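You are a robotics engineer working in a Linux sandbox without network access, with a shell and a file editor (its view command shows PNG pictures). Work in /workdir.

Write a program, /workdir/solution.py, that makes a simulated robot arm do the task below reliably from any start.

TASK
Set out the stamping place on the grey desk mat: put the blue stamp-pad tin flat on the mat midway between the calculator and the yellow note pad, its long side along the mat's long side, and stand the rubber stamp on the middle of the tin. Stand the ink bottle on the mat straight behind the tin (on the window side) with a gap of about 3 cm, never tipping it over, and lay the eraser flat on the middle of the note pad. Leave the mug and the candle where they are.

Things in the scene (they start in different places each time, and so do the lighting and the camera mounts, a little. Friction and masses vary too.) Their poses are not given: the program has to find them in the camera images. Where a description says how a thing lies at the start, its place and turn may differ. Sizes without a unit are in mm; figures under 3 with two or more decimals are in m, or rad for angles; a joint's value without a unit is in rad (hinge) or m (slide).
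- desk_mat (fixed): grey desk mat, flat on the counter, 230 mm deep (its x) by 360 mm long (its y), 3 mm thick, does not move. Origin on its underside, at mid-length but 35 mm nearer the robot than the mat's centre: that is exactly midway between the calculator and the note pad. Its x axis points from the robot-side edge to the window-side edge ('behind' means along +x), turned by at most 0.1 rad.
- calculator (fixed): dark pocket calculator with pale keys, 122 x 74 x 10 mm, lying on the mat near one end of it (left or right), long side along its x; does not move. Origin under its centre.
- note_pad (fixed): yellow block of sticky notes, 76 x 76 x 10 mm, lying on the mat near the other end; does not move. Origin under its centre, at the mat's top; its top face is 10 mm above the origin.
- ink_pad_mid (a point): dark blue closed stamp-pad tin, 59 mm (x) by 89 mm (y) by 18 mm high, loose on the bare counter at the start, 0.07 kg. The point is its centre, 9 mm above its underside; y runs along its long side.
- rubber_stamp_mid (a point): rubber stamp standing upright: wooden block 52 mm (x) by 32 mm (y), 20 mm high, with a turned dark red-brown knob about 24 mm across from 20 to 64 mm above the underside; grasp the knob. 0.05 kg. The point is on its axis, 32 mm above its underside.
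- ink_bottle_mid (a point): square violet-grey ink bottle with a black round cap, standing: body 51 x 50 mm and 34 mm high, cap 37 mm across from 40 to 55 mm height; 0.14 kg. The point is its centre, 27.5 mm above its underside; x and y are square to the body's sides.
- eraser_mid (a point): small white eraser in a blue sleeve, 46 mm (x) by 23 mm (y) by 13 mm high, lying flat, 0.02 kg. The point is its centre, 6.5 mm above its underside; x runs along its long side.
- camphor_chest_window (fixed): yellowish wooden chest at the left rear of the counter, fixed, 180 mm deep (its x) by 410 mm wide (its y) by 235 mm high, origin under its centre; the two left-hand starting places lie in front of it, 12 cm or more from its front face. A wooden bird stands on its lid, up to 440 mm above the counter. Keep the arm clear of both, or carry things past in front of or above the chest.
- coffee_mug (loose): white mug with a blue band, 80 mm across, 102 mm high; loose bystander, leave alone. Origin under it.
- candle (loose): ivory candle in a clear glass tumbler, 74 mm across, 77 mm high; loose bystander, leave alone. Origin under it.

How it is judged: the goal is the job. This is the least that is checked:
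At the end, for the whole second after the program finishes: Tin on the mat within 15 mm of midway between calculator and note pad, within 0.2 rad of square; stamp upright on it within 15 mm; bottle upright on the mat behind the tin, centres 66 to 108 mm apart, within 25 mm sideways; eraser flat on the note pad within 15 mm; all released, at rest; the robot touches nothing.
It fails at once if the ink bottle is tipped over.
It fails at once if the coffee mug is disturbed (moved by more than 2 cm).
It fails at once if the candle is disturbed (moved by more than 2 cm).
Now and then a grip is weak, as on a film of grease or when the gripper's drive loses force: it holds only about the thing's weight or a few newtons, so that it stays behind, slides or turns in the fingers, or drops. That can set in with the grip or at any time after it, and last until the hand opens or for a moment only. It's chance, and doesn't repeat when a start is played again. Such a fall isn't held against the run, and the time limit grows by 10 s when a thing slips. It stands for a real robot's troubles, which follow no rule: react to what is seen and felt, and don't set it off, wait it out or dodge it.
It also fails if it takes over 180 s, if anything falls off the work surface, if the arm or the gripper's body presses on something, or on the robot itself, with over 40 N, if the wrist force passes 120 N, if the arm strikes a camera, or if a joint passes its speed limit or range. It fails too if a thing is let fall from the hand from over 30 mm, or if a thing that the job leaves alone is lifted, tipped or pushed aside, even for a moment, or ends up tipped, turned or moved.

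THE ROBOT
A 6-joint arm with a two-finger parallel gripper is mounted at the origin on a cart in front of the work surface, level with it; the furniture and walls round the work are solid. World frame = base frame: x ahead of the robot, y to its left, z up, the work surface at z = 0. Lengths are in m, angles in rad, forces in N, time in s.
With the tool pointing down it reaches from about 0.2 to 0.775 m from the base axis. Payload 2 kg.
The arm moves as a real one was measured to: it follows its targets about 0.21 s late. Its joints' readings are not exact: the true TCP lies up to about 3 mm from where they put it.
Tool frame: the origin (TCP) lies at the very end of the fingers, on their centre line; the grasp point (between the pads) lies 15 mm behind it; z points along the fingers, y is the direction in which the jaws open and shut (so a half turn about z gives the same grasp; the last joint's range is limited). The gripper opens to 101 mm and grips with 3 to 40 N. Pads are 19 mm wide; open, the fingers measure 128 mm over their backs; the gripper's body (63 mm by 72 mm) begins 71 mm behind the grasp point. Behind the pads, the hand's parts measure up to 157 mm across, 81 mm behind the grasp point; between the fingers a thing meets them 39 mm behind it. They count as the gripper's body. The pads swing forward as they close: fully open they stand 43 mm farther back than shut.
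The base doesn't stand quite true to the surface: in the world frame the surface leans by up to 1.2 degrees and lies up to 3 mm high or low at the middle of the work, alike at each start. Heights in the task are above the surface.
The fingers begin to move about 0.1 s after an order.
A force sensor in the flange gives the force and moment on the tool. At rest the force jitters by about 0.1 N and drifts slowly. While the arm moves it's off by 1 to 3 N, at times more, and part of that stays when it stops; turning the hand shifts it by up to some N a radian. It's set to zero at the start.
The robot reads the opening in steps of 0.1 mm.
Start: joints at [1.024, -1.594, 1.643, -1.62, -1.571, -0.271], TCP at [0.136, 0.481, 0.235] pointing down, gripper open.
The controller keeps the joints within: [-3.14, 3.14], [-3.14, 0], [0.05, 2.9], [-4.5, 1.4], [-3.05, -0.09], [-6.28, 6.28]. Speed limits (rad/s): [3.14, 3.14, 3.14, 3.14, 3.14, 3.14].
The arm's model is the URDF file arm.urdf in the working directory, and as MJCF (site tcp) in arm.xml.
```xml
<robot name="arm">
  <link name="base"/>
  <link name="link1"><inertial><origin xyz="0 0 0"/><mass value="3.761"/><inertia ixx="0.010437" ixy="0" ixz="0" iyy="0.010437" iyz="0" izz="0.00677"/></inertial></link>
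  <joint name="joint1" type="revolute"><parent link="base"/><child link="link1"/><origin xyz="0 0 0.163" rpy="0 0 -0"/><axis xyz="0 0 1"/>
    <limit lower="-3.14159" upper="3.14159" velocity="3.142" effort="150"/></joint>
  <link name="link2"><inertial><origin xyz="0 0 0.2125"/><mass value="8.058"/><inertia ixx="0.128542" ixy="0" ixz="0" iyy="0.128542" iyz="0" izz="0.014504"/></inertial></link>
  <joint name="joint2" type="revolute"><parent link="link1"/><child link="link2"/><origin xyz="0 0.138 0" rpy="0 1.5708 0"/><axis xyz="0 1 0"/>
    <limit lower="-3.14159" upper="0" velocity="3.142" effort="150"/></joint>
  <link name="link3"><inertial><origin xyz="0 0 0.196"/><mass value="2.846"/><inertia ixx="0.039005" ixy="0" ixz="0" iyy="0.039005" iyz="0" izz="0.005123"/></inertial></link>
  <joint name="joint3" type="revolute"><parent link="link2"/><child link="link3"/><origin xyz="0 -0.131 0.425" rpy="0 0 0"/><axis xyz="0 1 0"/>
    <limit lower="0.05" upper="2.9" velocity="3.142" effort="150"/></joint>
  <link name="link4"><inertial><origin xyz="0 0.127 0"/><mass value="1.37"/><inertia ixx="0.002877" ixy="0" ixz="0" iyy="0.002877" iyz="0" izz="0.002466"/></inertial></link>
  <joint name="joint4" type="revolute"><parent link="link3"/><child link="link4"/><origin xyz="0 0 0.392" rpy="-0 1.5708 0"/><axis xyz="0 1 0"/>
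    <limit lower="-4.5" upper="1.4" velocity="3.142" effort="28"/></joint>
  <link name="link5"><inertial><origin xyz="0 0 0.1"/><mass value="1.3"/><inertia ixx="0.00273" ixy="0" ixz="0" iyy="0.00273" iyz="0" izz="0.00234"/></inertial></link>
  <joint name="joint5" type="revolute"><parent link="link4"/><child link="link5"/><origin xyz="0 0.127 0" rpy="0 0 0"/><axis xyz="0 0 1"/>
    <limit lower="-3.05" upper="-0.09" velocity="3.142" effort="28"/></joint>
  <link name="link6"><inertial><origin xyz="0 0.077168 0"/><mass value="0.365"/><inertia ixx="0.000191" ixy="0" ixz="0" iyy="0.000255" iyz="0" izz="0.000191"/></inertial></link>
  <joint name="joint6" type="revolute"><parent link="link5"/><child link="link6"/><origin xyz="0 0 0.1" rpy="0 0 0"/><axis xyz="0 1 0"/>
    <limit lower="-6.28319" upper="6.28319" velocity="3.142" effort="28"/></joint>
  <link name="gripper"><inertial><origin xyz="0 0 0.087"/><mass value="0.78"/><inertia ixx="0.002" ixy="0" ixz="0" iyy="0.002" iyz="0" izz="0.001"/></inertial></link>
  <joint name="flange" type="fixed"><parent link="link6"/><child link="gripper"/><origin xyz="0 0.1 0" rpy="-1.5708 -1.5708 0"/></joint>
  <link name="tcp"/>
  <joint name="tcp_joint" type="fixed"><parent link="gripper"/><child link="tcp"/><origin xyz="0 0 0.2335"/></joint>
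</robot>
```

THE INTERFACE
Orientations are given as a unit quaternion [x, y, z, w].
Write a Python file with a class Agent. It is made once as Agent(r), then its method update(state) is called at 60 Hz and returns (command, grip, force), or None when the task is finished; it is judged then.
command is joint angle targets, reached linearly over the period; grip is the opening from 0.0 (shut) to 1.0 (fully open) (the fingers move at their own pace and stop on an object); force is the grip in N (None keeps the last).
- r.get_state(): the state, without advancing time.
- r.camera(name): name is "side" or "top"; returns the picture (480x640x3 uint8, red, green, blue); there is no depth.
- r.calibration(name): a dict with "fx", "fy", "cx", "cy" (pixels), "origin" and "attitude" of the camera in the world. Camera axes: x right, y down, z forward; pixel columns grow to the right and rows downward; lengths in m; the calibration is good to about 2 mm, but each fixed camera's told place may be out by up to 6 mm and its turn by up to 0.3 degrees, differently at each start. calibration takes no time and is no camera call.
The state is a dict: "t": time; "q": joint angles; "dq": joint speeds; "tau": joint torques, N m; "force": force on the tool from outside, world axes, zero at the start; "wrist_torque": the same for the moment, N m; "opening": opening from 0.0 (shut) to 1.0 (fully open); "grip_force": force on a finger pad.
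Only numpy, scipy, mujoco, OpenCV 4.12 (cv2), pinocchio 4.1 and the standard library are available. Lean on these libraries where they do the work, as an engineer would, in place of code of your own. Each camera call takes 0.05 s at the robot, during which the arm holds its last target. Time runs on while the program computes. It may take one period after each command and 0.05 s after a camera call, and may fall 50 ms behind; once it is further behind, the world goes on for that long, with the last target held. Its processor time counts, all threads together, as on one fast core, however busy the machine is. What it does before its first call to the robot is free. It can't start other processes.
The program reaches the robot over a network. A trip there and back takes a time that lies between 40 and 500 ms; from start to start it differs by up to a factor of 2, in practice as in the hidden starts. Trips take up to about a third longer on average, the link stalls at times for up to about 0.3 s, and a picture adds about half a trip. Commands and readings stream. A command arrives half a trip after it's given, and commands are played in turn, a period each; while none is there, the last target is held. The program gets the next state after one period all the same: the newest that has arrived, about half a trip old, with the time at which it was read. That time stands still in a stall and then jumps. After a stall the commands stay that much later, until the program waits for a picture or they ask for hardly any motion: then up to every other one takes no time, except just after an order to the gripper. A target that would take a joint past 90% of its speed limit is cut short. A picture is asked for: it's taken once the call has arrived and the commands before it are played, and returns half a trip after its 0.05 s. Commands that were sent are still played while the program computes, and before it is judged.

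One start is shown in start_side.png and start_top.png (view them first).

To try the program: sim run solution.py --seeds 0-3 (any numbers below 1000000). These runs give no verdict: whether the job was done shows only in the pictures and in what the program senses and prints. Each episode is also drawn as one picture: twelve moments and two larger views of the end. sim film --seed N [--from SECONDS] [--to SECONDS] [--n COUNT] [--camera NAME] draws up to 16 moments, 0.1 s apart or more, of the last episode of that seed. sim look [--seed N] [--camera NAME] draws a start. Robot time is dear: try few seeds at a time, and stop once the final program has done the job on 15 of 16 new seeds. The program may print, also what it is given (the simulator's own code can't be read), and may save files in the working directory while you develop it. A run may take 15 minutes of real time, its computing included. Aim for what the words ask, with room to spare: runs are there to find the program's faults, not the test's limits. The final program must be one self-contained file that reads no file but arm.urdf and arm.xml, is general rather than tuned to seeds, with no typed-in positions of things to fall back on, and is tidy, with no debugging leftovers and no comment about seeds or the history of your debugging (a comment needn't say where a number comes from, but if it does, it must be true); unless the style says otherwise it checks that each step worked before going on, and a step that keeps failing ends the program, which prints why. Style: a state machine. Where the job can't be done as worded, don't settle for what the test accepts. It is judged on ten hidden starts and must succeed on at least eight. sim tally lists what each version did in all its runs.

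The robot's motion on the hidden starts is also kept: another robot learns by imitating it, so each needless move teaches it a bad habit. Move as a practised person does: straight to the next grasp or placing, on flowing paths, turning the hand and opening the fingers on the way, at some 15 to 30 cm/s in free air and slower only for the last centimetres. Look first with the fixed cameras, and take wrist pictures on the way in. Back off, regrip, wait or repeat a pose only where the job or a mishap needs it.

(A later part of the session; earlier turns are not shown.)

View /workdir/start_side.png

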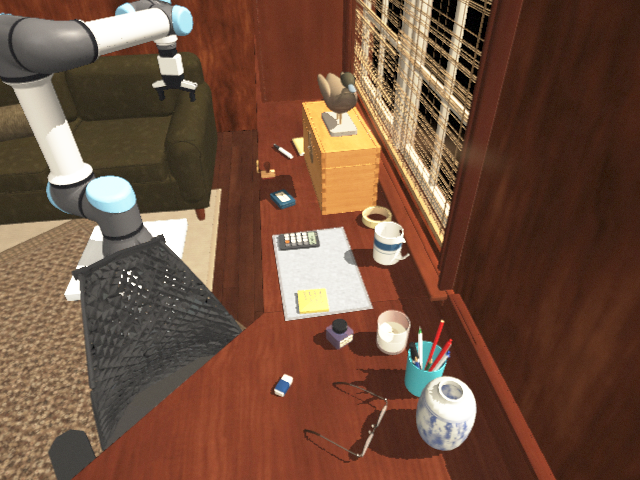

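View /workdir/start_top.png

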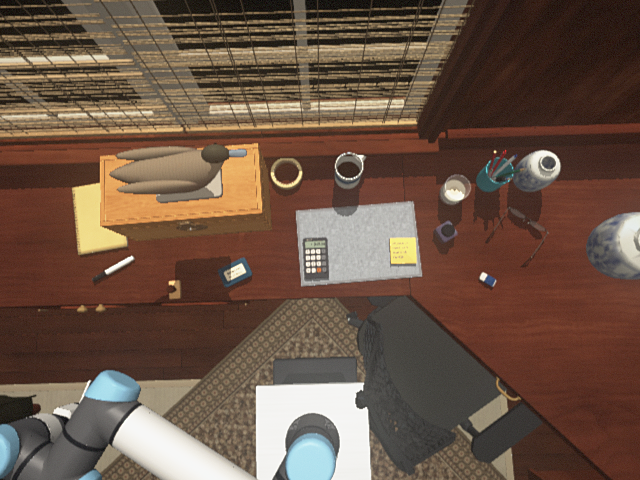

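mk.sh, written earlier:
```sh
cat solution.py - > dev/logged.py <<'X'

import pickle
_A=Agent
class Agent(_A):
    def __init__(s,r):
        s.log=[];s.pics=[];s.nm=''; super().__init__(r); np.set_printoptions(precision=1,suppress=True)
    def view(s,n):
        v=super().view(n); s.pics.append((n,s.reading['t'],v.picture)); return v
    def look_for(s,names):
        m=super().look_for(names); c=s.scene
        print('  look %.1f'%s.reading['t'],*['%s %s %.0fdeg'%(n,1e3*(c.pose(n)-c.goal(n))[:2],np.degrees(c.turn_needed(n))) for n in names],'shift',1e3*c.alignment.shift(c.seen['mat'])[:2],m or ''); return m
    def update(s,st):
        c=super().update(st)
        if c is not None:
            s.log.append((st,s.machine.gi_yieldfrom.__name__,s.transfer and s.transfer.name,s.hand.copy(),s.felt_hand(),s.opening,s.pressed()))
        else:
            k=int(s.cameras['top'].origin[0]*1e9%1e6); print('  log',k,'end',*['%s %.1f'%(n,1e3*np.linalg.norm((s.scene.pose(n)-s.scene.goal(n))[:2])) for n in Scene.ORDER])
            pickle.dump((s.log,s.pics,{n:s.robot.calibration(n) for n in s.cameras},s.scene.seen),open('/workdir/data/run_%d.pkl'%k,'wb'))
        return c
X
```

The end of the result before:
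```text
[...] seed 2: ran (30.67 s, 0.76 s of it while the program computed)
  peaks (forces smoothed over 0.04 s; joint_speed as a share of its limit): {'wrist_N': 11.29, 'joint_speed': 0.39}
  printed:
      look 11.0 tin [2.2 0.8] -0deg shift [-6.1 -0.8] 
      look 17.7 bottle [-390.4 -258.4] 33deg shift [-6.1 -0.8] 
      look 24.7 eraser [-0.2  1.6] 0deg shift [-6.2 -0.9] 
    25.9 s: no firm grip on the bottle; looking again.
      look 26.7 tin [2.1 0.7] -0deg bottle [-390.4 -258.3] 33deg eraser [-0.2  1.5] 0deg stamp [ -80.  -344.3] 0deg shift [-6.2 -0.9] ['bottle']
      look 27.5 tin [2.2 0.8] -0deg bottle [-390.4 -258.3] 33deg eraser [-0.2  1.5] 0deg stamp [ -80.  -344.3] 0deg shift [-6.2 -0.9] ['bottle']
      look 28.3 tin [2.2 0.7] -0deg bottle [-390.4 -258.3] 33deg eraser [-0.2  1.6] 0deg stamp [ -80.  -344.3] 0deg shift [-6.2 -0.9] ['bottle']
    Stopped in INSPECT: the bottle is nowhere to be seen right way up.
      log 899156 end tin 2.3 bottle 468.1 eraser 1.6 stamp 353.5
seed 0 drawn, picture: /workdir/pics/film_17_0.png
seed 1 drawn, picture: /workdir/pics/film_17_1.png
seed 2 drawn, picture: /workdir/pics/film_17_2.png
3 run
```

```bash
cd /workdir; cat > dev/pv.py <<'E'
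import sys,pickle,cv2,numpy as np
T=[]
for k in sys.argv[1:]:
    log,pics,cal,seen=pickle.load(open(f'data/run_{k}.pkl','rb'))
    for n,t,p in pics[2:8]:
        im=cv2.resize(p[160:350,220:480,::-1],None,fx=2.5,fy=2.5,interpolation=cv2.INTER_CUBIC); cv2.putText(im,'%s %.1f'%(k,t),(0,20),0,.7,(0,255,0)); T.append(im)
T+=[T[0]*0]*(-len(T)%3); cv2.imwrite('pics/a.png',np.vstack([np.hstack(T[i:i+3]) for i in range(0,len(T),3)]))
E
python dev/pv.py 774633 899156
cat > dev/lg.py <<'E'
import sys,pickle,numpy as np
np.set_printoptions(precision=1,suppress=True,linewidth=200)
log=pickle.load(open(f'data/run_{sys.argv[1]}.pkl','rb'))[0]; prev=None
a,b,n=(map(float,sys.argv[2:5]) if len(sys.argv)>2 else (0,0,1))
for i,(st,s,nm,h,f,o,p) in enumerate(log):
    if (s!=prev and not b) or (a<st['t']<b and i%n==0): print('%.2f'%st['t'],s,nm,h[:3]*1e3,(f-h)[:3]*1e3,'op %.1f gf %.1f pr %.1f'%(st['opening']*101,st['grip_force'],p),st['force'])
    prev=s
E
python dev/lg.py 774633; python dev/lg.py 774633 4.8 9.6 4
```

View /workdir/pics/a.png

View /workdir/pics/film_17_0.png

```text
0.00 survey None [136.1 481.1 235. ] [0. 0. 0.] op 101.0 gf 0.0 pr 0.0 [0. 0. 0.]
0.81 choose tin [136.1 481.1 235. ] [-0.  0.  0.] op 101.0 gf 0.0 pr 0.1 [ 0.1 -0.2  0.1]
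0.82 reach tin [136.2 480.9 235. ] [-0.1  0.2  0. ] op 101.0 gf 0.0 pr -0.1 [-0.1 -0.1 -0.1]
5.34 grip tin [ 478.  -434.2  -11.6] [ 0.  -0.  12.9] op 85.0 gf 0.0 pr 0.2 [ 4.4 -3.1 -0. ]
5.89 carry tin [ 478.  -434.2  -11.4] [ 0.1 -0.1  0.1] op 59.0 gf 16.7 pr 0.8 [ 4.7 -3.6  0.7]
8.38 set_down tin [ 528.5 -116.    -6.9] [-0.   0.  10.5] op 59.0 gf 16.7 pr -0.7 [-1.7 -0.2 -1.1]
8.81 release tin [ 528.5 -116.    -7.2] [ 0.  -0.   0.7] op 59.0 gf 17.0 pr 2.3 [-2.1  0.2  1.9]
9.12 choose bottle [ 528.5 -116.    -7.2] [ 0.2 -0.1  0.4] op 62.1 gf 0.0 pr 0.5 [-1.8 -0.1  0.1]
9.12 reach bottle [ 528.5 -116.    -6.9] [ 0.1 -0.   0.1] op 63.2 gf 0.0 pr 0.9 [-1.8  0.3  0.6]
11.69 grip bottle [444.7 260.6  33.2] [ 0.1 -0.  12.8] op 63.0 gf 0.0 pr 0.7 [-1.5 -0.3  0.5]
12.19 carry bottle [444.7 260.6  33.4] [ 0.  0. -0.] op 36.2 gf 17.8 pr 17.0 [-5.2 -1.3 16.9]
14.94 set_down bottle [ 613.5 -124.9   33.4] [-0.1  0.1 10.5] op 35.9 gf 23.2 pr -0.1 [ 0.1 -0.1 -1.4]
15.34 release bottle [ 613.5 -124.9   33.2] [-0.1  0.   0.6] op 35.9 gf 23.5 pr 2.7 [-0.2 -0.   1.5]
15.67 choose eraser [ 613.5 -124.9   33.2] [ 0.1 -0.   0.3] op 40.9 gf 0.0 pr 0.9 [ 0.5 -0.1 -0.3]
15.68 reach eraser [ 613.5 -124.9   33.4] [ 0. -0. -0.] op 43.0 gf 0.0 pr 1.0 [ 1.   0.  -0.1]
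18.73 grip eraser [440.7 370.4   1.6] [ 0.1 -0.  13.6] op 48.9 gf 0.0 pr -1.0 [ 1.5 -0.5 -0.4]
19.32 carry eraser [440.7 370.4   1.8] [0.  0.  0.1] op 22.7 gf 10.6 pr 3.9 [ 0.3 -1.3  4.6]
21.82 set_down eraser [540.6  12.9  11.8] [ 0.   0.  10.9] op 22.7 gf 10.7 pr 0.2 [ 2.8 -0.2  0. ]
22.32 release eraser [540.6  12.9  11.3] [-0.   0.   0.7] op 22.7 gf 10.9 pr 2.2 [ 1.  -0.3  2.1]
22.72 choose stamp [540.6  12.9  11.3] [ 0.1 -0.   0.4] op 26.7 gf 0.0 pr 0.2 [ 2.3 -0.6  0.1]
22.74 reach stamp [540.6  12.9  11.6] [0.  0.  0.1] op 29.8 gf 0.0 pr 0.2 [ 2.2 -0.6  0.1]
25.84 grip stamp [ 383.8 -484.6   31.8] [ 0.1 -0.1 28.1] op 50.0 gf 0.0 pr -0.3 [ 1.9 -0.8  0. ]
26.48 carry stamp [ 383.8 -484.6   32. ] [ 0.1 -0.2  0.1] op 21.8 gf 15.4 pr 2.3 [ 1.9 -1.4  2.7]
29.13 set_down stamp [ 528.8 -115.3   54.8] [ 0.1 -0.2 23.8] op 21.7 gf 15.9 pr 0.1 [ 2.6 -0.6  0. ]
29.80 release stamp [ 528.8 -115.3   54.5] [ 0.1 -0.1  0.8] op 21.7 gf 16.0 pr 2.3 [ 2.1 -0.6  2.2]
30.14 inspect stamp [ 528.8 -115.3   54.7] [ 0.1 -0.  -0. ] op 28.8 gf 0.0 pr 0.5 [ 2.1 -0.1  0.5]
4.81 reach tin [ 478.4 -435.3   11.1] [-15.9  44.4  36.6] op 85.0 gf 0.0 pr 0.1 [ 4.5 -4.2 -0.2]
4.87 reach tin [ 478.1 -434.3    3.4] [-10.7  30.   40.8] op 85.0 gf 0.0 pr 0.3 [ 4.8 -4.4  0. ]
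4.94 reach tin [ 478.  -434.2   -2.4] [-5.6 16.  42. ] op 85.0 gf 0.0 pr 0.5 [ 5.1 -3.8  0.4]
5.01 reach tin [ 478.  -434.2   -6.9] [-2.7  7.7 41.6] op 85.0 gf 0.0 pr 0.1 [ 5.3 -4.3  0. ]
5.08 reach tin [ 478.  -434.2  -10.2] [-1.   2.9 38.8] op 85.0 gf 0.0 pr -0.1 [ 4.8 -4.8 -0.1]
5.14 reach tin [ 478.  -434.2  -11.5] [-0.3  0.9 32.9] op 85.0 gf 0.0 pr -1.1 [ 3.9 -4.3 -1.3]
5.21 reach tin [ 478.  -434.2  -11.6] [-0.1  0.2 25.6] op 85.0 gf 0.0 pr -0.1 [ 4.6 -4.  -0.3]
5.28 reach tin [ 478.  -434.2  -11.6] [ 0.   0.1 18.8] op 85.0 gf 0.0 pr -0.2 [ 4.6 -3.8 -0.4]
5.34 reach tin [ 478.  -434.2  -11.6] [ 0.  -0.  12.9] op 85.0 gf 0.0 pr 0.2 [ 4.4 -3.1 -0. ]
5.38 grip tin [ 478.  -434.2  -11.6] [ 0.   0.  10.4] op 85.0 gf 0.0 pr 0.3 [ 4.6 -2.9  0.1]
5.47 grip tin [ 478.  -434.2  -11.6] [-0.   0.   4.7] op 85.0 gf 0.0 pr 0.0 [ 4.5 -3.3 -0.2]
5.53 grip tin [ 478.  -434.2  -11.6] [-0.1  0.1  2.8] op 85.0 gf 0.0 pr -0.2 [ 4.9 -3.8 -0.5]
5.60 grip tin [ 478.  -434.2  -11.6] [-0.   0.   1.5] op 85.0 gf 0.0 pr 0.1 [ 4.3 -3.5 -0.1]
5.67 grip tin [ 478.  -434.2  -11.6] [-0.   0.   0.8] op 84.5 gf 0.0 pr 0.3 [ 5.  -3.5  0.1]
5.74 grip tin [ 478.  -434.2  -11.6] [-0.   0.   0.4] op 75.8 gf 0.0 pr 0.0 [ 5.1 -3.6 -0.2]
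5.81 grip tin [ 478.  -434.2  -11.6] [-0.   0.   0.2] op 67.3 gf 0.0 pr -0.3 [ 4.9 -3.  -0.5]
5.87 grip tin [ 478.  -434.2  -11.6] [-0.   0.   0.1] op 59.9 gf 0.1 pr 0.3 [ 4.8 -3.   0.1]
5.94 carry tin [ 478.  -434.2  -10.4] [ 0.1 -0.1 -0.9] op 59.0 gf 17.1 pr 2.4 [ 4.7 -3.3  2.5]
6.01 carry tin [ 478.  -434.2   -5.2] [ 0.1 -0.1 -6.1] op 59.0 gf 17.1 pr 2.4 [ 4.5 -3.2  3. ]
6.06 carry tin [ 478.  -434.2    5.5] [  0.1  -0.1 -16.7] op 59.0 gf 17.1 pr 2.1 [ 4.6 -3.2  3.1]
6.14 carry tin [ 478.1 -433.9   19.7] [  0.   -0.5 -31. ] op 59.0 gf 17.1 pr 1.7 [ 4.6 -3.2  3.1]
6.18 carry tin [ 478.5 -431.2   32.6] [ -0.4  -3.1 -43.9] op 59.0 gf 16.9 pr -0.3 [ 5.  -3.7  1.4]
6.28 carry tin [ 479.6 -424.4   38.7] [ -1.6  -9.7 -49.2] op 59.0 gf 16.7 pr -2.8 [ 4.7 -3.3 -1.5]
6.33 carry tin [ 481.3 -414.    40.5] [ -3.4 -20.  -49. ] op 59.0 gf 16.7 pr -2.2 [ 4.4 -3.4 -1.3]
6.40 carry tin [ 483.5 -399.7   39.7] [ -5.7 -34.2 -41.7] op 59.0 gf 16.7 pr -2.7 [ 4.4 -3.6 -2.3]
6.47 carry tin [ 486.4 -381.4   37.9] [ -8.4 -52.3 -29.4] op 59.0 gf 16.7 pr -1.0 [ 4.2 -3.3 -1. ]
6.54 carry tin [ 489.5 -361.7   37.3] [-11.1 -70.6 -18.4] op 59.0 gf 16.7 pr -0.2 [ 3.9 -4.5 -0.5]
6.61 carry tin [ 492.4 -343.5   37.3] [-13.2 -84.7  -9.9] op 59.0 gf 16.7 pr -0.3 [ 4.2 -4.3 -0.7]
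6.67 carry tin [ 495.1 -326.5   37.3] [-14.7 -94.6  -4.3] op 59.0 gf 16.7 pr 0.3 [ 4.2 -4.3  0.1]
6.73 carry tin [ 497.8 -309.8   37.3] [ -15.9 -102.4   -1.6] op 59.0 gf 16.7 pr 0.0 [ 4.2 -5.1 -0.1]
6.81 carry tin [ 500.4 -293.2   37.3] [ -16.  -103.5   -0.4] op 59.0 gf 16.7 pr -0.6 [ 4.6 -4.6 -0.9]
6.88 carry tin [ 503.  -276.7   37.3] [ -15.9 -103.9   -0.1] op 59.0 gf 16.7 pr 0.5 [ 4.7 -3.4  0.3]
6.93 carry tin [ 505.7 -260.1   37.3] [ -16.  -105.5    0. ] op 59.0 gf 16.7 pr 0.0 [ 4.1 -2.7 -0.1]
7.01 carry tin [ 508.3 -243.6   37.3] [ -15.5 -102.9    0.1] op 59.0 gf 16.7 pr -0.2 [ 3.7 -2.9 -0.4]
7.08 carry tin [ 510.9 -226.9   37.3] [ -15.4 -102.5    0.1] op 59.0 gf 16.7 pr 0.4 [ 3.6 -1.9  0.1]
7.14 carry tin [ 513.6 -210.1   37.3] [ -15.4 -102.6    0.1] op 59.0 gf 16.7 pr 0.5 [ 2.7 -1.1  0.4]
7.20 carry tin [ 516.3 -193.    37.3] [ -15.8 -105.     0.1] op 59.0 gf 16.7 pr -0.6 [ 2.5 -0.9 -0.6]
7.28 carry tin [ 519.  -175.7   37.3] [ -15.6 -103.5    0.1] op 59.0 gf 16.7 pr -1.2 [ 2.3 -1.7 -1.6]
7.34 carry tin [ 521.8 -158.2   37.3] [ -15.7 -104.5    0.1] op 59.0 gf 16.7 pr 0.0 [ 2.9 -1.4 -0.5]
7.40 carry tin [ 524.5 -141.2   37.3] [ -16.1 -106.9    0. ] op 59.0 gf 16.7 pr 0.7 [ 1.1 -0.6  0.3]
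7.47 carry tin [ 526.6 -127.9   37.3] [ -15.2 -101.4    0.1] op 59.0 gf 16.7 pr -0.1 [ 0.7  0.1 -0.7]
7.51 carry tin [ 527.9 -119.8   36.7] [ -15.2 -101.1    0.6] op 59.0 gf 16.7 pr -0.9 [ 0.2  0.3 -1.3]
7.60 carry tin [ 528.6 -115.4   33.7] [-12.2 -82.1   3.6] op 59.0 gf 16.7 pr -0.6 [ 0.3 -0.1 -1.3]
7.67 carry tin [ 528.9 -113.5   27.6] [ -9.4 -64.7   9.7] op 59.0 gf 16.7 pr -0.3 [-1.7  0.1 -1.1]
7.74 carry tin [ 528.8 -114.    19.7] [ -6.7 -47.4  17.7] op 59.0 gf 16.7 pr 0.4 [-0.9  1.  -0.4]
7.81 carry tin [ 528.6 -115.3   12.7] [ -4.2 -31.4  24.6] op 59.0 gf 16.7 pr -0.3 [-0.3  1.  -1.1]
7.86 carry tin [ 528.5 -115.9    7.2] [ -2.8 -21.7  29.7] op 59.0 gf 16.7 pr 1.1 [-0.3  0.8  0.4]
7.92 carry tin [ 528.5 -116.     3.1] [ -1.5 -13.2  32.8] op 59.0 gf 16.7 pr 0.4 [-1.3  2.3  0. ]
8.00 carry tin [ 528.5 -116.    -0.1] [-0.4 -5.4 31.9] op 59.0 gf 16.7 pr 0.4 [-1.8  0.9  0.1]
8.06 carry tin [ 528.5 -116.    -2.6] [-0.1 -2.4 30. ] op 59.0 gf 16.7 pr -0.4 [-1.   0.9 -0.8]
8.13 carry tin [ 528.5 -116.    -4.5] [ 0.1 -0.7 25.5] op 59.0 gf 16.7 pr -0.4 [-1.6  0.2 -0.8]
8.21 carry tin [ 528.5 -116.    -5.9] [ 0.1 -0.2 20.6] op 59.0 gf 16.7 pr 0.5 [-2.3  0.5  0.1]
8.26 carry tin [ 528.5 -116.    -6.7] [ 0.  -0.  17.5] op 59.0 gf 16.7 pr -0.3 [-1.   0.1 -0.7]
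8.34 carry tin [ 528.5 -116.    -6.9] [-0.   0.  12.2] op 59.0 gf 16.7 pr 0.7 [-1.8 -0.1  0.3]
8.40 set_down tin [ 528.5 -116.    -6.9] [-0.   0.   9.2] op 59.0 gf 16.7 pr -0.0 [-1.9  0.3 -0.5]
8.47 set_down tin [ 528.5 -116.    -6.9] [-0.  0.  6.] op 59.0 gf 16.7 pr -0.1 [-1.3  0.1 -0.5]
8.54 set_down tin [ 528.5 -116.    -6.9] [-0.1  0.   3.8] op 59.0 gf 16.7 pr -0.3 [-1.2  0.7 -0.7]
8.60 set_down tin [ 528.5 -116.    -6.9] [-0.1  0.   2.4] op 59.0 gf 16.7 pr -0.6 [-1.3 -0.  -1. ]
8.68 set_down tin [ 528.5 -116.    -6.9] [-0.1  0.   1.2] op 59.0 gf 16.7 pr -0.5 [-1.7  0.2 -0.9]
8.73 set_down tin [ 528.5 -116.    -7.1] [-0.1  0.   0.9] op 59.0 gf 16.8 pr 0.2 [-1.2  0.3 -0.2]
8.81 release tin [ 528.5 -116.    -7.2] [ 0.  -0.   0.7] op 59.0 gf 17.0 pr 2.3 [-2.1  0.2  1.9]
8.88 release tin [ 528.5 -116.    -7.2] [ 0.1 -0.   0.6] op 59.0 gf 17.0 pr 2.9 [-2.3  0.2  2.5]
8.93 release tin [ 528.5 -116.    -7.2] [ 0.1 -0.1  0.6] op 59.0 gf 17.1 pr 4.1 [-2.4  0.4  3.7]
9.01 release tin [ 528.5 -116.    -7.2] [ 0.2 -0.1  0.6] op 59.0 gf 17.2 pr 5.0 [-2.7  0.4  4.6]
9.08 release tin [ 528.5 -116.    -7.2] [ 0.3 -0.1  0.5] op 59.2 gf 17.3 pr 6.4 [-3.3  0.5  6. ]
9.14 reach bottle [ 528.5 -116.    -6.8] [ 0.1 -0.  -0.1] op 65.2 gf 0.0 pr 0.7 [-1.6  0.5  0.4]
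9.19 reach bottle [ 528.5 -116.    -4.1] [ 0.  -0.  -2.9] op 70.6 gf 0.0 pr 0.4 [-1.6 -0.   0.4]
9.28 reach bottle [ 528.5 -116.     3.9] [  0.  -0. -11.] op 71.0 gf 0.0 pr 0.4 [-1.6  0.5  0.5]
9.34 reach bottle [ 528.4 -115.7   16.3] [  0.1  -0.3 -23.4] op 71.0 gf 0.0 pr 0.1 [-1.4  0.3  0.2]
9.41 reach bottle [ 527.9 -113.2   28. ] [  0.6  -2.8 -35.1] op 71.0 gf 0.0 pr 0.1 [-1.7  0.4  0.3]
9.45 reach bottle [ 526.2 -105.8   34.1] [  2.2 -10.2 -41. ] op 71.0 gf 0.0 pr -0.2 [-1.6  0.3 -0.1]
9.55 reach bottle [523.6 -93.8  36.8] [  4.8 -22.2 -41. ] op 71.0 gf 0.0 pr -0.8 [-1.5  0.2 -0.9]
```

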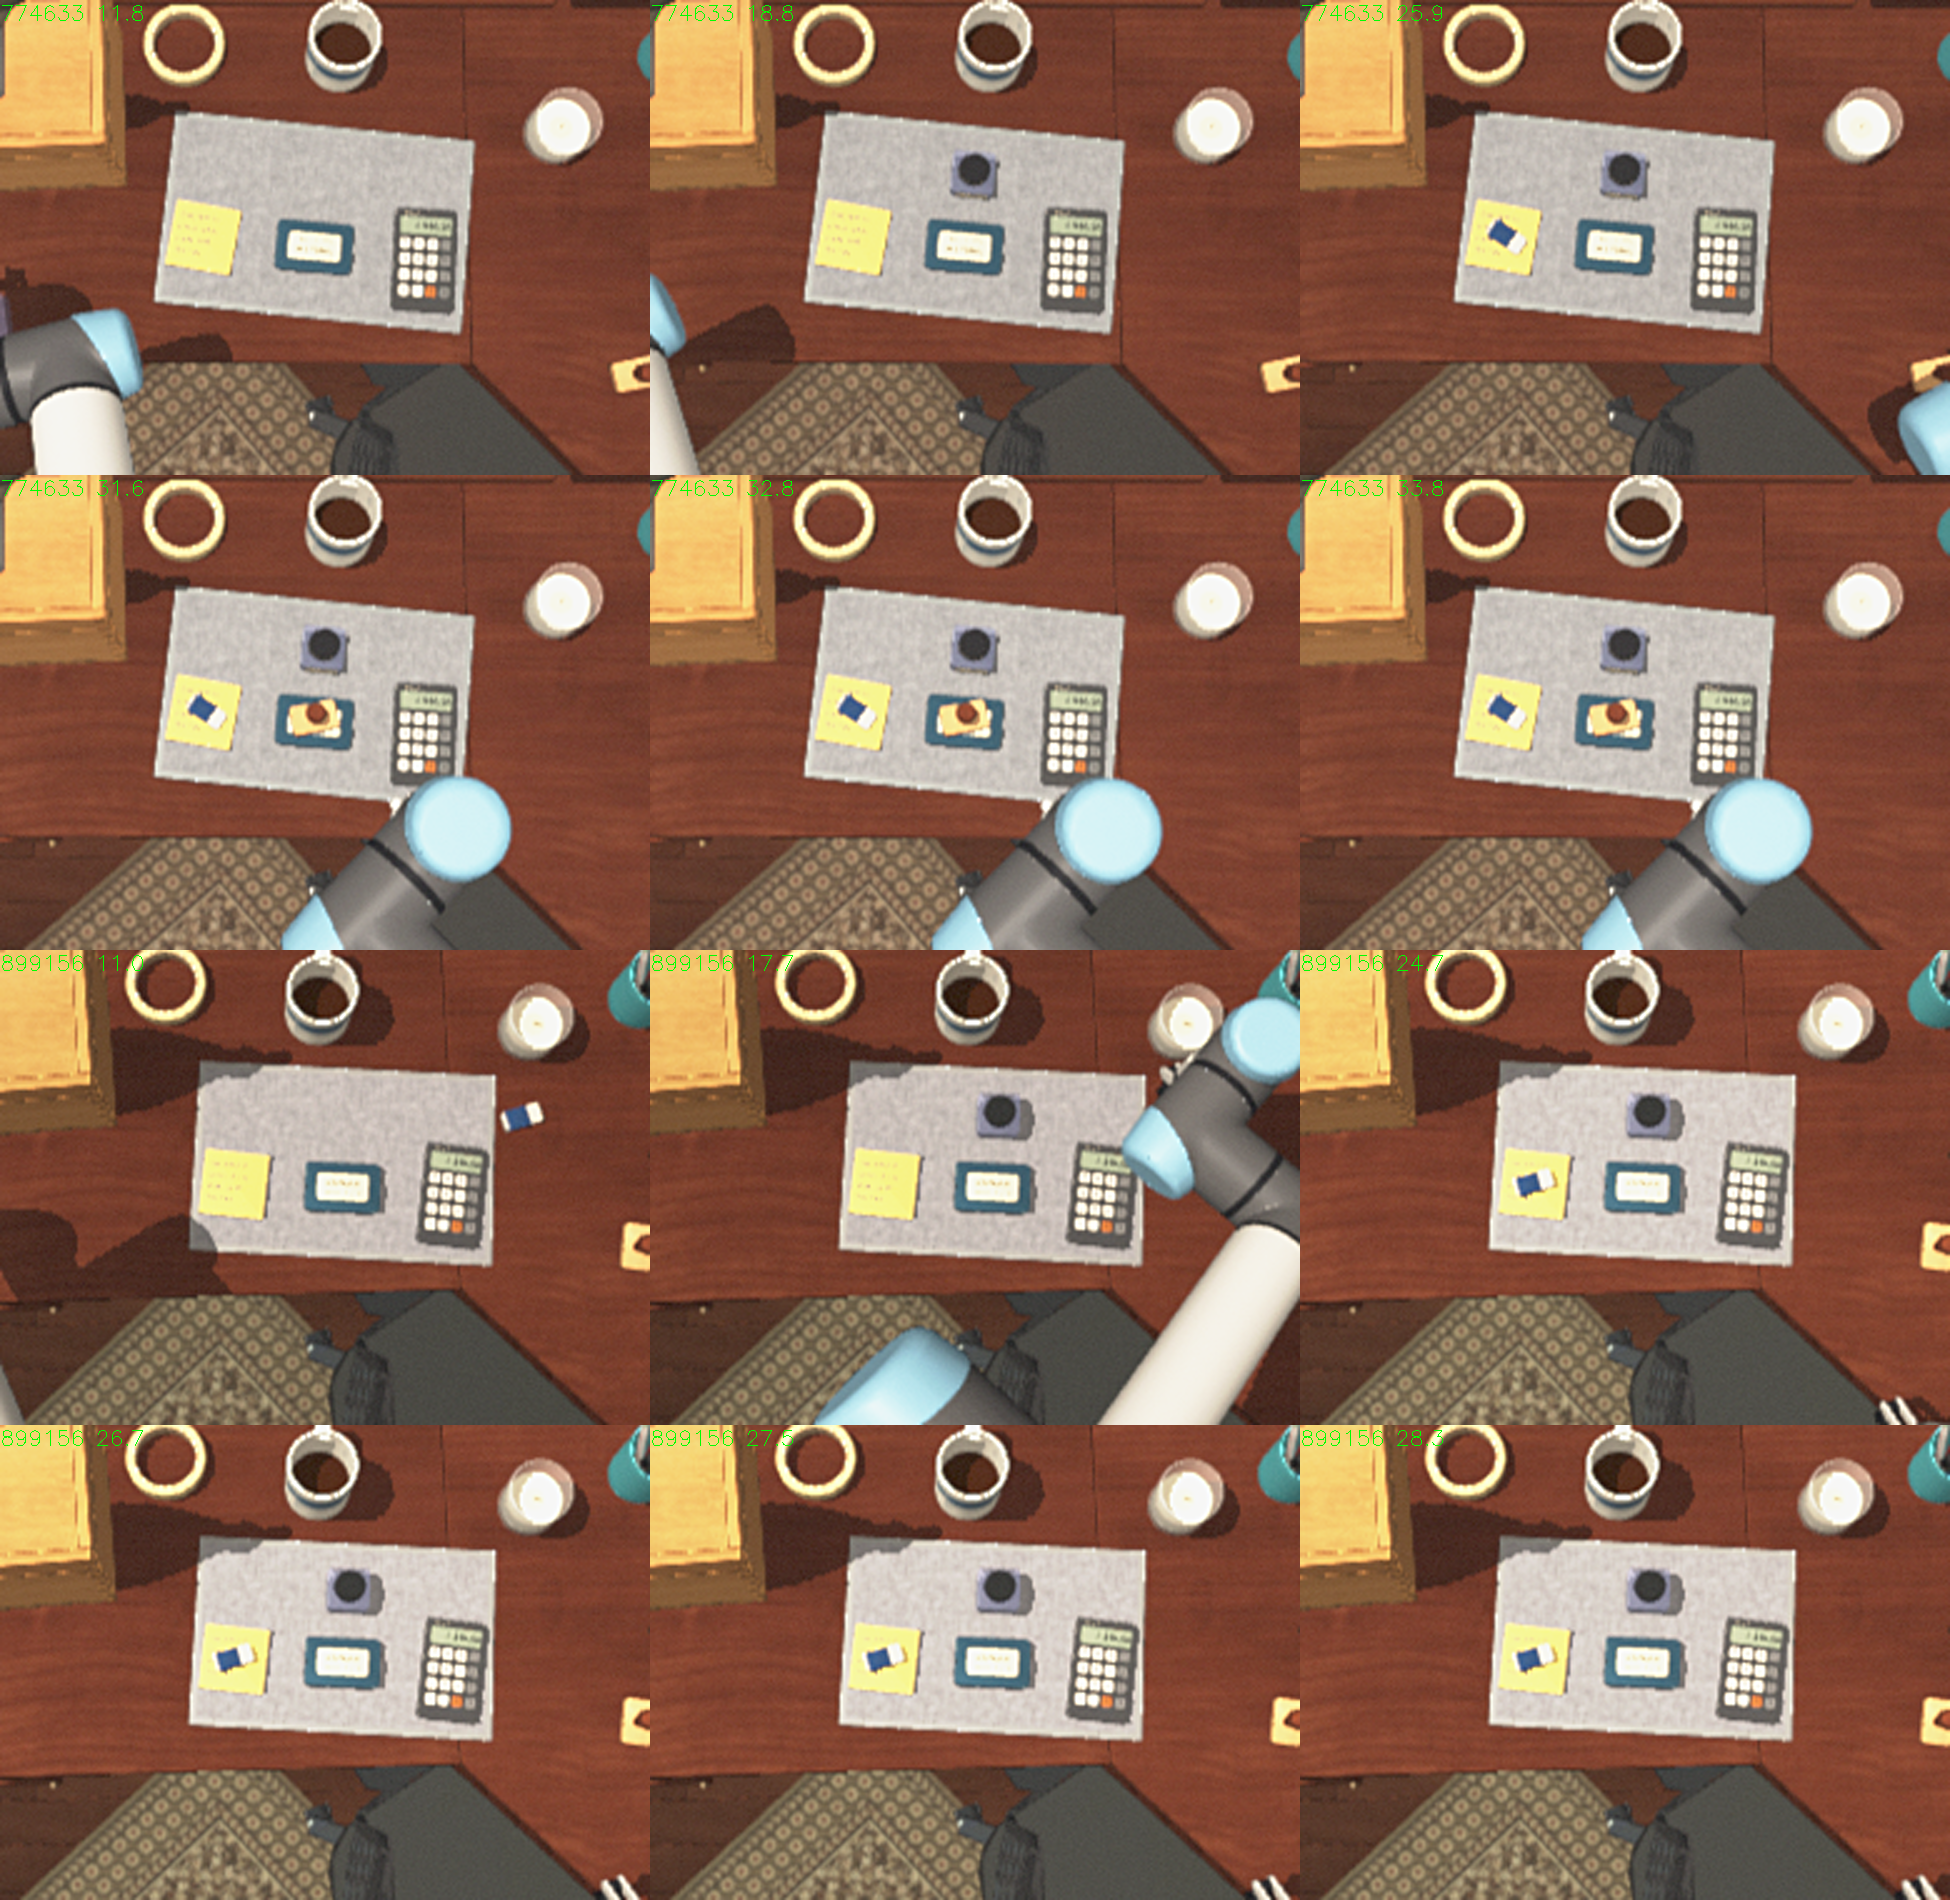

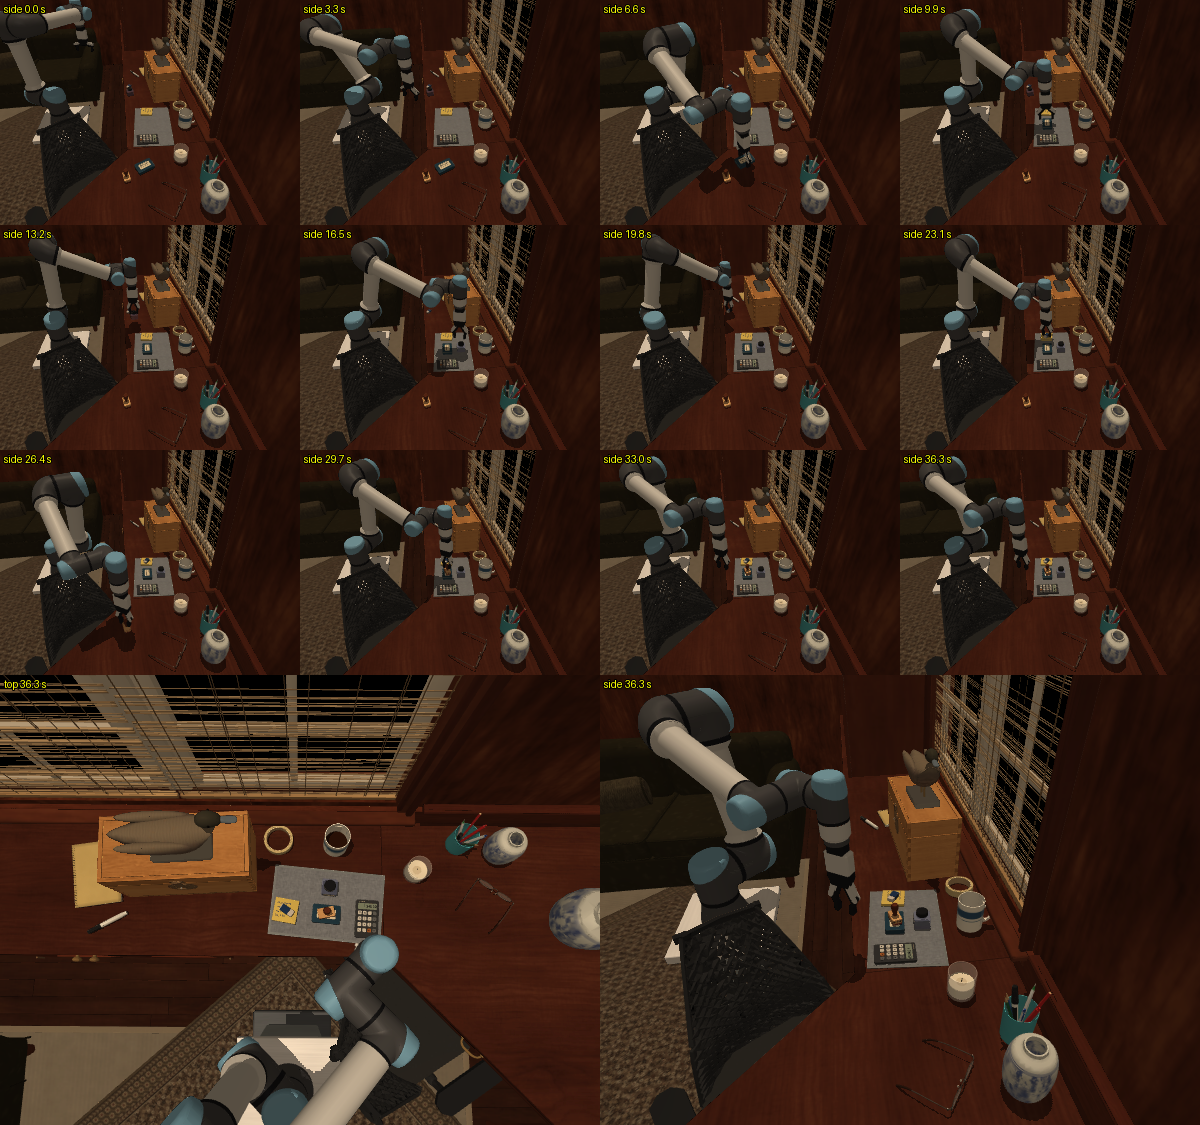

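```bash
cd /workdir; PYTHONPATH=dev python - <<'E'
from edlib import *
e=Ed()
# ---- models
e.rep('''    keys: list

''','''    keys: list
    clearness: float = 0.0  # how much of the ground shows through the first part

''')
e.rep('(102, 78, 105)','(66, 60, 91)')
e.rep('Key(hues(240, 350, 0.08, 0, 160), 0.060, 0.034)]),','Key(hues(240, 350, 0.08, 0, 170), 0.060, 0.034)], clearness=0.3),')
e.rep('''    def obstacle(self, pose):''','''    def points(self, pose):
        return transform(np.vstack([points for points, _ in self.parts]), pose)

    def obstacle(self, pose):''')
e.between('class Fit:','    def layers','''def coverage(corners, pixels):
    """The share of each pixel that the convex hull of some image points covers."""
    edge_blur = 1.8
    hull = corners[cv2.convexHull(corners.astype(np.float32), returnPoints=False).ravel()]
    edges = np.roll(hull, -1, 0) - hull
    normals = edges[:, ::-1] * [1, -1] / np.linalg.norm(edges, axis=1, keepdims=True)
    distance = (normals @ pixels - np.sum(normals * hull, 1, keepdims=True)).max(0)
    return np.clip(0.5 - distance / edge_blur, 0, 1)


def hull_mask(corners, shape, margin):
    """The pixels within a margin of the convex hull of some image points."""
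    mask, hull = np.zeros(shape, np.uint8), cv2.convexHull(np.round(corners).astype(np.int32))
    cv2.fillConvexPoly(mask, hull, 1)
    return cv2.polylines(mask, [hull], True, 1, 2 * margin) > 0


class Fit:
    """Compares a thing's painted model with the part of a picture round its guessed pose."""
    NOISE = 18.0        # colour difference beyond which a pixel counts less

    def __init__(self, view, model, poses, slack, under, over):
        """The thing has one of the poses, give or take slack pixels. under lists solids below
        it as (points, colour or None for the colour seen), over the points of solids on it."""
        self.camera, self.model = view.camera, model
        outline = self.camera.project(model.points(poses)).reshape(-1, 2)
        outline = np.clip(outline, 0, np.array(view.picture.shape[1::-1]) - 1)
        low = np.maximum(outline.min(0) - slack - 5, 0).astype(int)
        high = (outline.max(0) + slack + 6).astype(int)
        window = np.s_[low[1]:high[1], low[0]:high[0]]
        patch = np.ascontiguousarray(view.picture[window])
        shape = patch.shape[:2]
        region = hull_mask(outline - low, shape, slack)
        pixels = np.indices(shape, float)[::-1].reshape(2, -1) + low[:, None]
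        smooth = cv2.medianBlur(patch, 3).astype(float)

        def cover_of(points):
            return coverage(self.camera.project(points), pixels).reshape(shape)

        def carried_in(image, area):
            """The values that an area has outside the region, continued into the region."""
            source = area & ~region if np.any(area & ~region) else ~region
            return image[tuple(distance_transform_edt(~source, return_indices=True)[1])]

        covers = [cover_of(points) for points, _ in under]
        bare = sum(covers, np.zeros(shape)) == 0
        if view.empty is None:
            ground = carried_in(smooth, bare)
        else:
            empty = view.empty[window]
            light = np.clip(patch.sum(-1) / (empty.sum(-1) + 1.0), 0.5, 2).astype(np.float32)
            ground = empty * carried_in(cv2.medianBlur(light, 5), bare)[..., None].astype(float)
        for cover, (_, colour) in zip(covers, under):
            colour = carried_in(smooth, cover == 1) if colour is None else colour
            ground += cover[..., None] * (colour - ground)
        for points in over:
            region &= cover_of(points) == 0
        self.pixels = pixels[:, region.ravel()]
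        self.seen, self.ground = patch[region].astype(float), ground[region]
        self.usual_colours = np.array([colour for _, colour in model.parts], float)
        self.colours = self.usual_colours

''')
e.rep('''            shares.insert(0, free * self.coverage(transform(points, pose), self.pixels))
            free = free - shares[0]
        return np.stack(shares, 1), free[:, None] * self.ground''','''            corners = self.camera.project(transform(points, pose))
            shares.insert(0, free * coverage(corners, self.pixels))
            free = free - shares[0]
        free += self.model.clearness * shares[0]
        return np.stack(shares, 1), free[:, None] * self.ground''')
e.rep('''np.einsum("ij,ij->i", painted, self.seen) / (np.einsum("ij,ij->i", painted, painted) + 1)''','''np.sum(painted * self.seen, 1) / (np.sum(painted ** 2, 1) + 1)''')
e.rep('''    def __init__(self, camera, picture):
        self.camera, self.picture = camera, picture
''','''    def __init__(self, camera, picture, empty=None):
        """empty, if known, is the same view without the things that get moved."""
        self.camera, self.picture, self.empty = camera, picture, empty

    def without(self, solids):
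        """The picture with some solids painted out."""
        masks = [hull_mask(self.camera.project(points), self.picture.shape[:2], 2)
                 for points in solids]
        return cv2.inpaint(self.picture, np.any(masks, 0).astype(np.uint8), 2, cv2.INPAINT_TELEA)
''')
e.rep('slack=4, backdrop=()):','slack=4, under=(), over=()):')
e.rep('Fit(self.camera, self.picture, model, guesses, slack, backdrop)','Fit(self, model, guesses, slack, under, over)')
e.rep('Fit(self.camera, self.picture, model, [pose], 3, backdrop)','Fit(self, model, [pose], 3, under, over)')
e.rep('''        self.alignment = Alignment(top.camera, side.camera)
''','''        self.empty = top.without(MODELS[name].points(self.seen[name]) for name in self.ORDER)
        self.alignment = Alignment(top.camera, side.camera)
''')
e.rep('''  # poses before alignment
''','''  # poses before alignment
        self.tracks = {}    # for each thing, the places it has passed since it was last seen
''')
e.between('    def obstacles(self','    def support','''    def obstacles(self, without=None):
        solids = self.solids({name: self.pose(name) for name in self.seen})
        return [solid for name, solid in solids.items() if name != without]

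''')
e.between('    def backdrop','    def goal','''    def neighbours(self, name):
        """The solids that may show under the named thing, and those that stand on it."""
        if name not in self.seen:
            return [(MODELS["mat"].points(self.seen["mat"]), None)], []
        if name == "tin":
            return [], [MODELS["stamp"].points(self.seen["stamp"])]
        return [(transform(points, self.seen["tin"]), colour)
                for points, colour in MODELS["tin"].parts], []

    def places(self, view, name):
        """Where to look for a thing: where it should be, then wherever its colours show."""
        distance = np.linalg.norm(view.GRID, axis=-1)
        area = distance < REACH
        if name in self.seen:
            yield self.seen[name][:2]
            cells = (np.array(self.tracks[name]) - view.GRID[0, 0]) / view.CELL
            area &= hull_mask(cells[:, ::-1], area.shape, round(self.STRAY / view.CELL))
        elif name in ("mug", "candle"):
            area = distance < REACH + 0.15
            for solid in self.solids(self.seen).values():
                area &= solid.outline_distance(view.GRID) > 0
        for key in MODELS[name].keys:
            yield from view.candidates(key, area)

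    def locate(self, view, name):
        """Find a thing in the top view; False if it is nowhere to be seen right way up."""
        model, neighbours = MODELS[name], self.neighbours(name)
        yaws = np.arange(0, model.period, np.pi / 8) if model.period else [0.0]
        best_pose, best_score = None, View.FAIR_SCORE
        for xy in self.places(view, name):
            height = self.support(name, xy)
            pose, score = view.fit(model, [np.r_[xy, height, yaw] for yaw in yaws], 4, *neighbours)
            if score > best_score:
                best_pose, best_score = pose, score
            if best_score > View.GOOD_SCORE:
                break
        if best_pose is None:
            return False
        best_pose[2] = self.support(name, best_pose[:2])
        self.seen[name], self.tracks[name] = best_pose, [best_pose[:2]]
        return True

    def expect(self, name, xy, turn):
        """Note where the arm has left or lost a thing."""
        before = self.seen[name]
        xy = xy - self.alignment.shift(np.r_[xy, before[2:]])[:2]
        self.seen[name] = np.r_[xy, self.support(name, xy), before[3] + turn]
        self.tracks[name].append(xy)

''')
# ---- grasps
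e.between('HOLDS = {','def arch','''HOLDS = {   # the usual hold first, then those for a thing that lies close to something
    "tin": [Hold(0.059, 0.003, 15.0, 0.0), Hold(0.059, 0.006, 15.0, 0.0),
            Hold(0.059, 0.012, 15.0, 0.0), Hold(0.089, 0.005, 15.0, np.pi / 2)],
    "bottle": [Hold(0.036, 0.037, 25.0, None)],
    "eraser": [Hold(0.023, 0.002, 12.0, np.pi / 2), Hold(0.023, 0.005, 12.0, np.pi / 2),
               Hold(0.046, 0.005, 12.0, 0.0)],
    "stamp": [Hold(0.022, 0.038, 18.0, None)],
}
RELEASE_PLAY = 0.006        # between each pad and the thing on letting go
ROOM = 0.015                # clearance that is aimed for
LEAST_ROOM = 0.002
CARRY_HEIGHT = 0.045


@dataclass
class Transfer:
    """The grasp chosen for moving one thing."""
    name: str
    hold: Hold
    pick: np.ndarray        # hand pose
    opening: float          # on the way in
    turn: float             # of hand and thing on the way to the goal

    @property
    def lift(self):
        """How far the hand goes straight up or down for the fingers to clear the thing."""
        return MODELS[self.name].size[2] - self.hold.tip_height + 0.008

    def place(self, scene):
        return self.hold.hand(scene.goal(self.name), self.pick[3] + self.turn)


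def clearance(points, hands, obstacles):
    world = transform(points, hands)
    return min(obstacle.distance(world).min() for obstacle in obstacles)


def side_room(hand, openings, obstacles):
    """How far the hand could stray sideways, at any of some openings, without touching."""
    world = transform(np.vstack([hand_points(opening) for opening in openings]), hand)
    return min(solid.outline_distance(world[world[:, 2] < solid.top + 1.5 * MM]).min(initial=ROOM)
               for solid in obstacles)


def plan_transfer(scene, name, jaws_now):
    """The grasp with room round the fingers and the least turning, or None if there is none."""
    pose, goal, turn = scene.pose(name), scene.goal(name), scene.turn_needed(name)
    obstacles, options = scene.obstacles(without=name), []
    for rank, hold in enumerate(HOLDS[name]):
        if hold.jaws is None:
            directions = jaws_now + np.linspace(-np.pi / 2, np.pi / 2, 9)
        else:
            directions = [jaws_now + wrap(pose[3] + hold.jaws - jaws_now, np.pi)]
        for jaws in directions:
            if abs(jaws) > np.pi:       # keeps the last joint within its range
                jaws -= np.copysign(np.pi, jaws)
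            pick, place = hold.hand(pose, jaws), hold.hand(goal, jaws + turn)
            at_goal = side_room(place, (hold.width, hold.width + 2 * RELEASE_PLAY), obstacles)
            for play in np.minimum((0.013, 0.010, 0.007), (FULL_OPENING - hold.width) / 2):
                openings = hold.width + play * np.arange(3)
                room = min(at_goal, side_room(pick, openings, obstacles))
                cost = abs(jaws - jaws_now) + rank - 500 * min(play, room) - 100 * room
                if room > LEAST_ROOM:
                    options.append((cost, Transfer(name, hold, pick, openings[-1], turn)))
    return min(options, key=lambda option: option[0])[1] if options else None


''')
e.rep('''None on a round part

''','''None on a round part

    def hand(self, pose, jaws):
        """The hand pose that holds the thing when it stands at a pose."""
        return np.r_[pose[:2], pose[2] + self.tip_height - pad_retreat(self.width), jaws]

''')
e.rep('''    def distance(self, points):
        return np.maximum(self.outline_distance(points),
                          points[..., 2] - self.pose[2] - self.size[2])''','''    def distance(self, points):
        return np.maximum(self.outline_distance(points), points[..., 2] - self.top)''')
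e.rep('''    def outline_distance''','''    @property
    def top(self):
        return self.pose[2] + self.size[2]

    def outline_distance''')
# ---- states
e.rep('''        rise = self.rise_needed(obstacles)
        path''','''        tips = self.hand[2] + pad_retreat(min(self.opening, transfer.opening))
        rise = max([0.0] + [solid.top + 0.008 - tips for solid in obstacles
                            if solid.outline_distance(self.hand) < 0])
        path''')
e.rep('''        yaw = self.scene.pose(name)[3] + self.transfer.turn
        self.scene.expect(name, np.r_[self.scene.goal(name)[:3], yaw])
''','''        self.scene.expect(name, self.hand[:2], self.transfer.turn)
''')
e.between('    def recover','    def mishap','''    def recover(self):
        """Stop any descent; lower by feel whatever is still held, and let go of it."""
        transfer, felt = self.transfer, self.felt_hand()
        while self.hand[2] < felt[2]:
            self.command(np.r_[self.hand[:2], min(self.hand[2] + 0.008, felt[2]), self.hand[3]])
            yield
        if self.holding():
            yield from self.pause(0.3)
            support = np.r_[self.hand[:2], self.scene.support(transfer.name, self.hand[:2])]
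            lowest = transfer.hold.hand(support, 0.0)[2]
            while self.holding() and self.hand[2] > lowest and self.pressed() < self.TOUCH_FORCE:
                self.command(self.hand - [0, 0, 0.008 / RATE, 0])
                felt = self.felt_hand()
                yield
        self.opening = transfer.opening
        if not (yield from self.wait_for(lambda: not self.holding(), 2.0)):
            raise JobFailed(f"the fingers do not let go of the {transfer.name}")
        self.scene.expect(transfer.name, felt[:2], felt[3] - transfer.pick[3])
        return State.INSPECT

    def inspect(self):
        rise = self.transfer.lift
        for gap in (0.11, 0.16, 0.21):
            path = plan_route(self.hand, self.lookout(gap), rise, 0.0,
                              hand_points(self.opening), self.scene.obstacles())
            if not (yield from self.follow(path, 0.2, self.knocked)):
                raise JobFailed("the hand met something while drawing back")
            yield from self.pause(0.1)
            missing = self.look_for(Scene.ORDER[::-1])
            if not missing:
                return State.DONE if all(map(self.scene.in_place, Scene.ORDER)) else State.CHOOSE
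            rise = 0.0
        raise JobFailed(f"the {missing[0]} is nowhere to be seen right way up")

''')
e.rep('''    def view(self, name):
        return View(self.cameras[name], self.robot.camera(name))''','''    def view(self, name, empty=None):
        return View(self.cameras[name], self.robot.camera(name), empty)''')
e.rep('self.view("top"), []','self.view("top", self.scene.empty), []')
e.rep('''    def slipped(self):''','''    def holding(self):
        return self.reading["grip_force"] > 1.0 and self.felt_opening() > 0.008

    def slipped(self):''')
e.between('    def rise_needed','    def command','''    def lookout(self, wanted_gap):
        """The nearest hand pose that keeps the arm off the top camera's lines to the things."""
        spots = [self.scene.pose(name)[:3] for name in Scene.ORDER]
        eye, best_gap, best = self.cameras["top"].origin, -1.0, self.hand
        for distance, angle in product(np.arange(0.04, 0.5, 0.04), np.arange(-2, 2.1, 0.5)):
            hand = np.r_[self.hand[:2] - distance * heading(angle), 0.13, self.hand[3]]
            if hand[0] > 0.32 and 0.35 < np.linalg.norm(hand[:2]) < 0.55:
                joints = self.arm.solve(hand, self.joints)
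                gap = min(self.arm.sight_gap(joints, eye, spot) for spot in spots)
                if gap > wanted_gap:
                    return hand
                if gap > best_gap:
                    best_gap, best = gap, hand
        return best

''')
e.save()
E
sed -i 's/def view(s,n):/def view(s,n,e=None):/; s/super().view(n);/super().view(n,e);/' dev/mk.sh
sed -i "s/1e3\*clearance(hand_points(t.opening),t.pick,o),1e3\*clearance(hand_points(t.hold.width+.012),t.place(s.scene),o)/1e3*side_room(t.pick,[t.opening],o),HOLDS[t.name].index(t.hold)/" dev/dry.py
python dev/dry.py > dev/dry.txt; grep -c . dev/dry.txt; grep -E "Stop|p[67]|p10|z1[5-9]|/[123]|r[0-9]/|q6 [56]" dev/dry.txt
cat > dev/re.py <<'E'
import os; os.environ['OMP_NUM_THREADS']='1'; os.environ['OPENBLAS_NUM_THREADS']='1'
import sys,pickle,time; sys.path[:0]=['.']
from solution import *
rec=[]; of=View.fit
def fit(s,m,*a,**k):
    r=of(s,m,*a,**k); rec.append(int(100*r[1])); return r
View.fit=fit
for k in sys.argv[1:]:
    log,pics,cal,seen=pickle.load(open(f'data/run_{k}.pkl','rb'))
    sc=Scene(*[View(Camera(cal[p[0]]),p[2]) for p in pics[:2]]); v=View(Camera(cal['top']),pics[-1][2],sc.empty)
    for n in sc.ORDER: sc.expect(n,sc.goal(n)[:2],sc.turn_needed(n))
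    o=[]
    for n in sc.ORDER[::-1]:
        rec.clear(); ok=sc.locate(v,n); o.append('%s %s %s'%(n,rec,np.round(1e3*(sc.pose(n)-sc.goal(n))[:2],1)))
    print(k,*o)
E
mv dev/re.py dev/replay.py; python dev/replay.py 774633 536681 899156
```

```text
69
6 27.1s v1.2 q6 2.0 cpu15 z135 tin p13 r15/0 z37 z57 bot p13 r15/0 z118 z54 era p13 r15/2 z43 z67 sta p13 r15/0 z90 z119 
101 22.8s v1.4 q6 4.0 cpu15 z137 tin p13 r15/0 z77 z56 bot p13 r15/0 z78 z56 era p13 r15/1 z49 z67 sta p13 r15/0 z88 z119 
123 25.7s v1.3 q6 3.2 cpu16 z135 tin p10 r10/0 z37 z57 bot p13 r15/0 z78 z59 era p13 r15/0 z46 z67 sta p13 r15/0 z88 z120 
774633 stamp [72] [4.  0.6] eraser [69] [-0.1 -3.2] bottle [81] [ 1.  -2.8] tin [80] [ 1.6 -0.6]
536681 stamp [77] [1.3 0.4] eraser [68] [ 1.  -1.3] bottle [83] [-0.2 -1.1] tin [81] [ 0.4 -0.8]
Traceback (most recent call last):
  File "/workdir/dev/replay.py", line 14, in <module>
    rec.clear(); ok=sc.locate(v,n); o.append('%s %s %s'%(n,rec,np.round(1e3*(sc.pose(n)-sc.goal(n))[:2],1)))
                    ~~~~~~~~~^^^^^
  File "/workdir/solution.py", line 513, in locate
    for xy in self.places(view, name):
              ~~~~~~~~~~~^^^^^^^^^^^^
  File "/workdir/solution.py", line 500, in places
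    area &= hull_mask(cells[:, ::-1], area.shape, round(self.STRAY / view.CELL))
                                                        ^^^^^^^^^^
AttributeError: 'Scene' object has no attribute 'STRAY'
```

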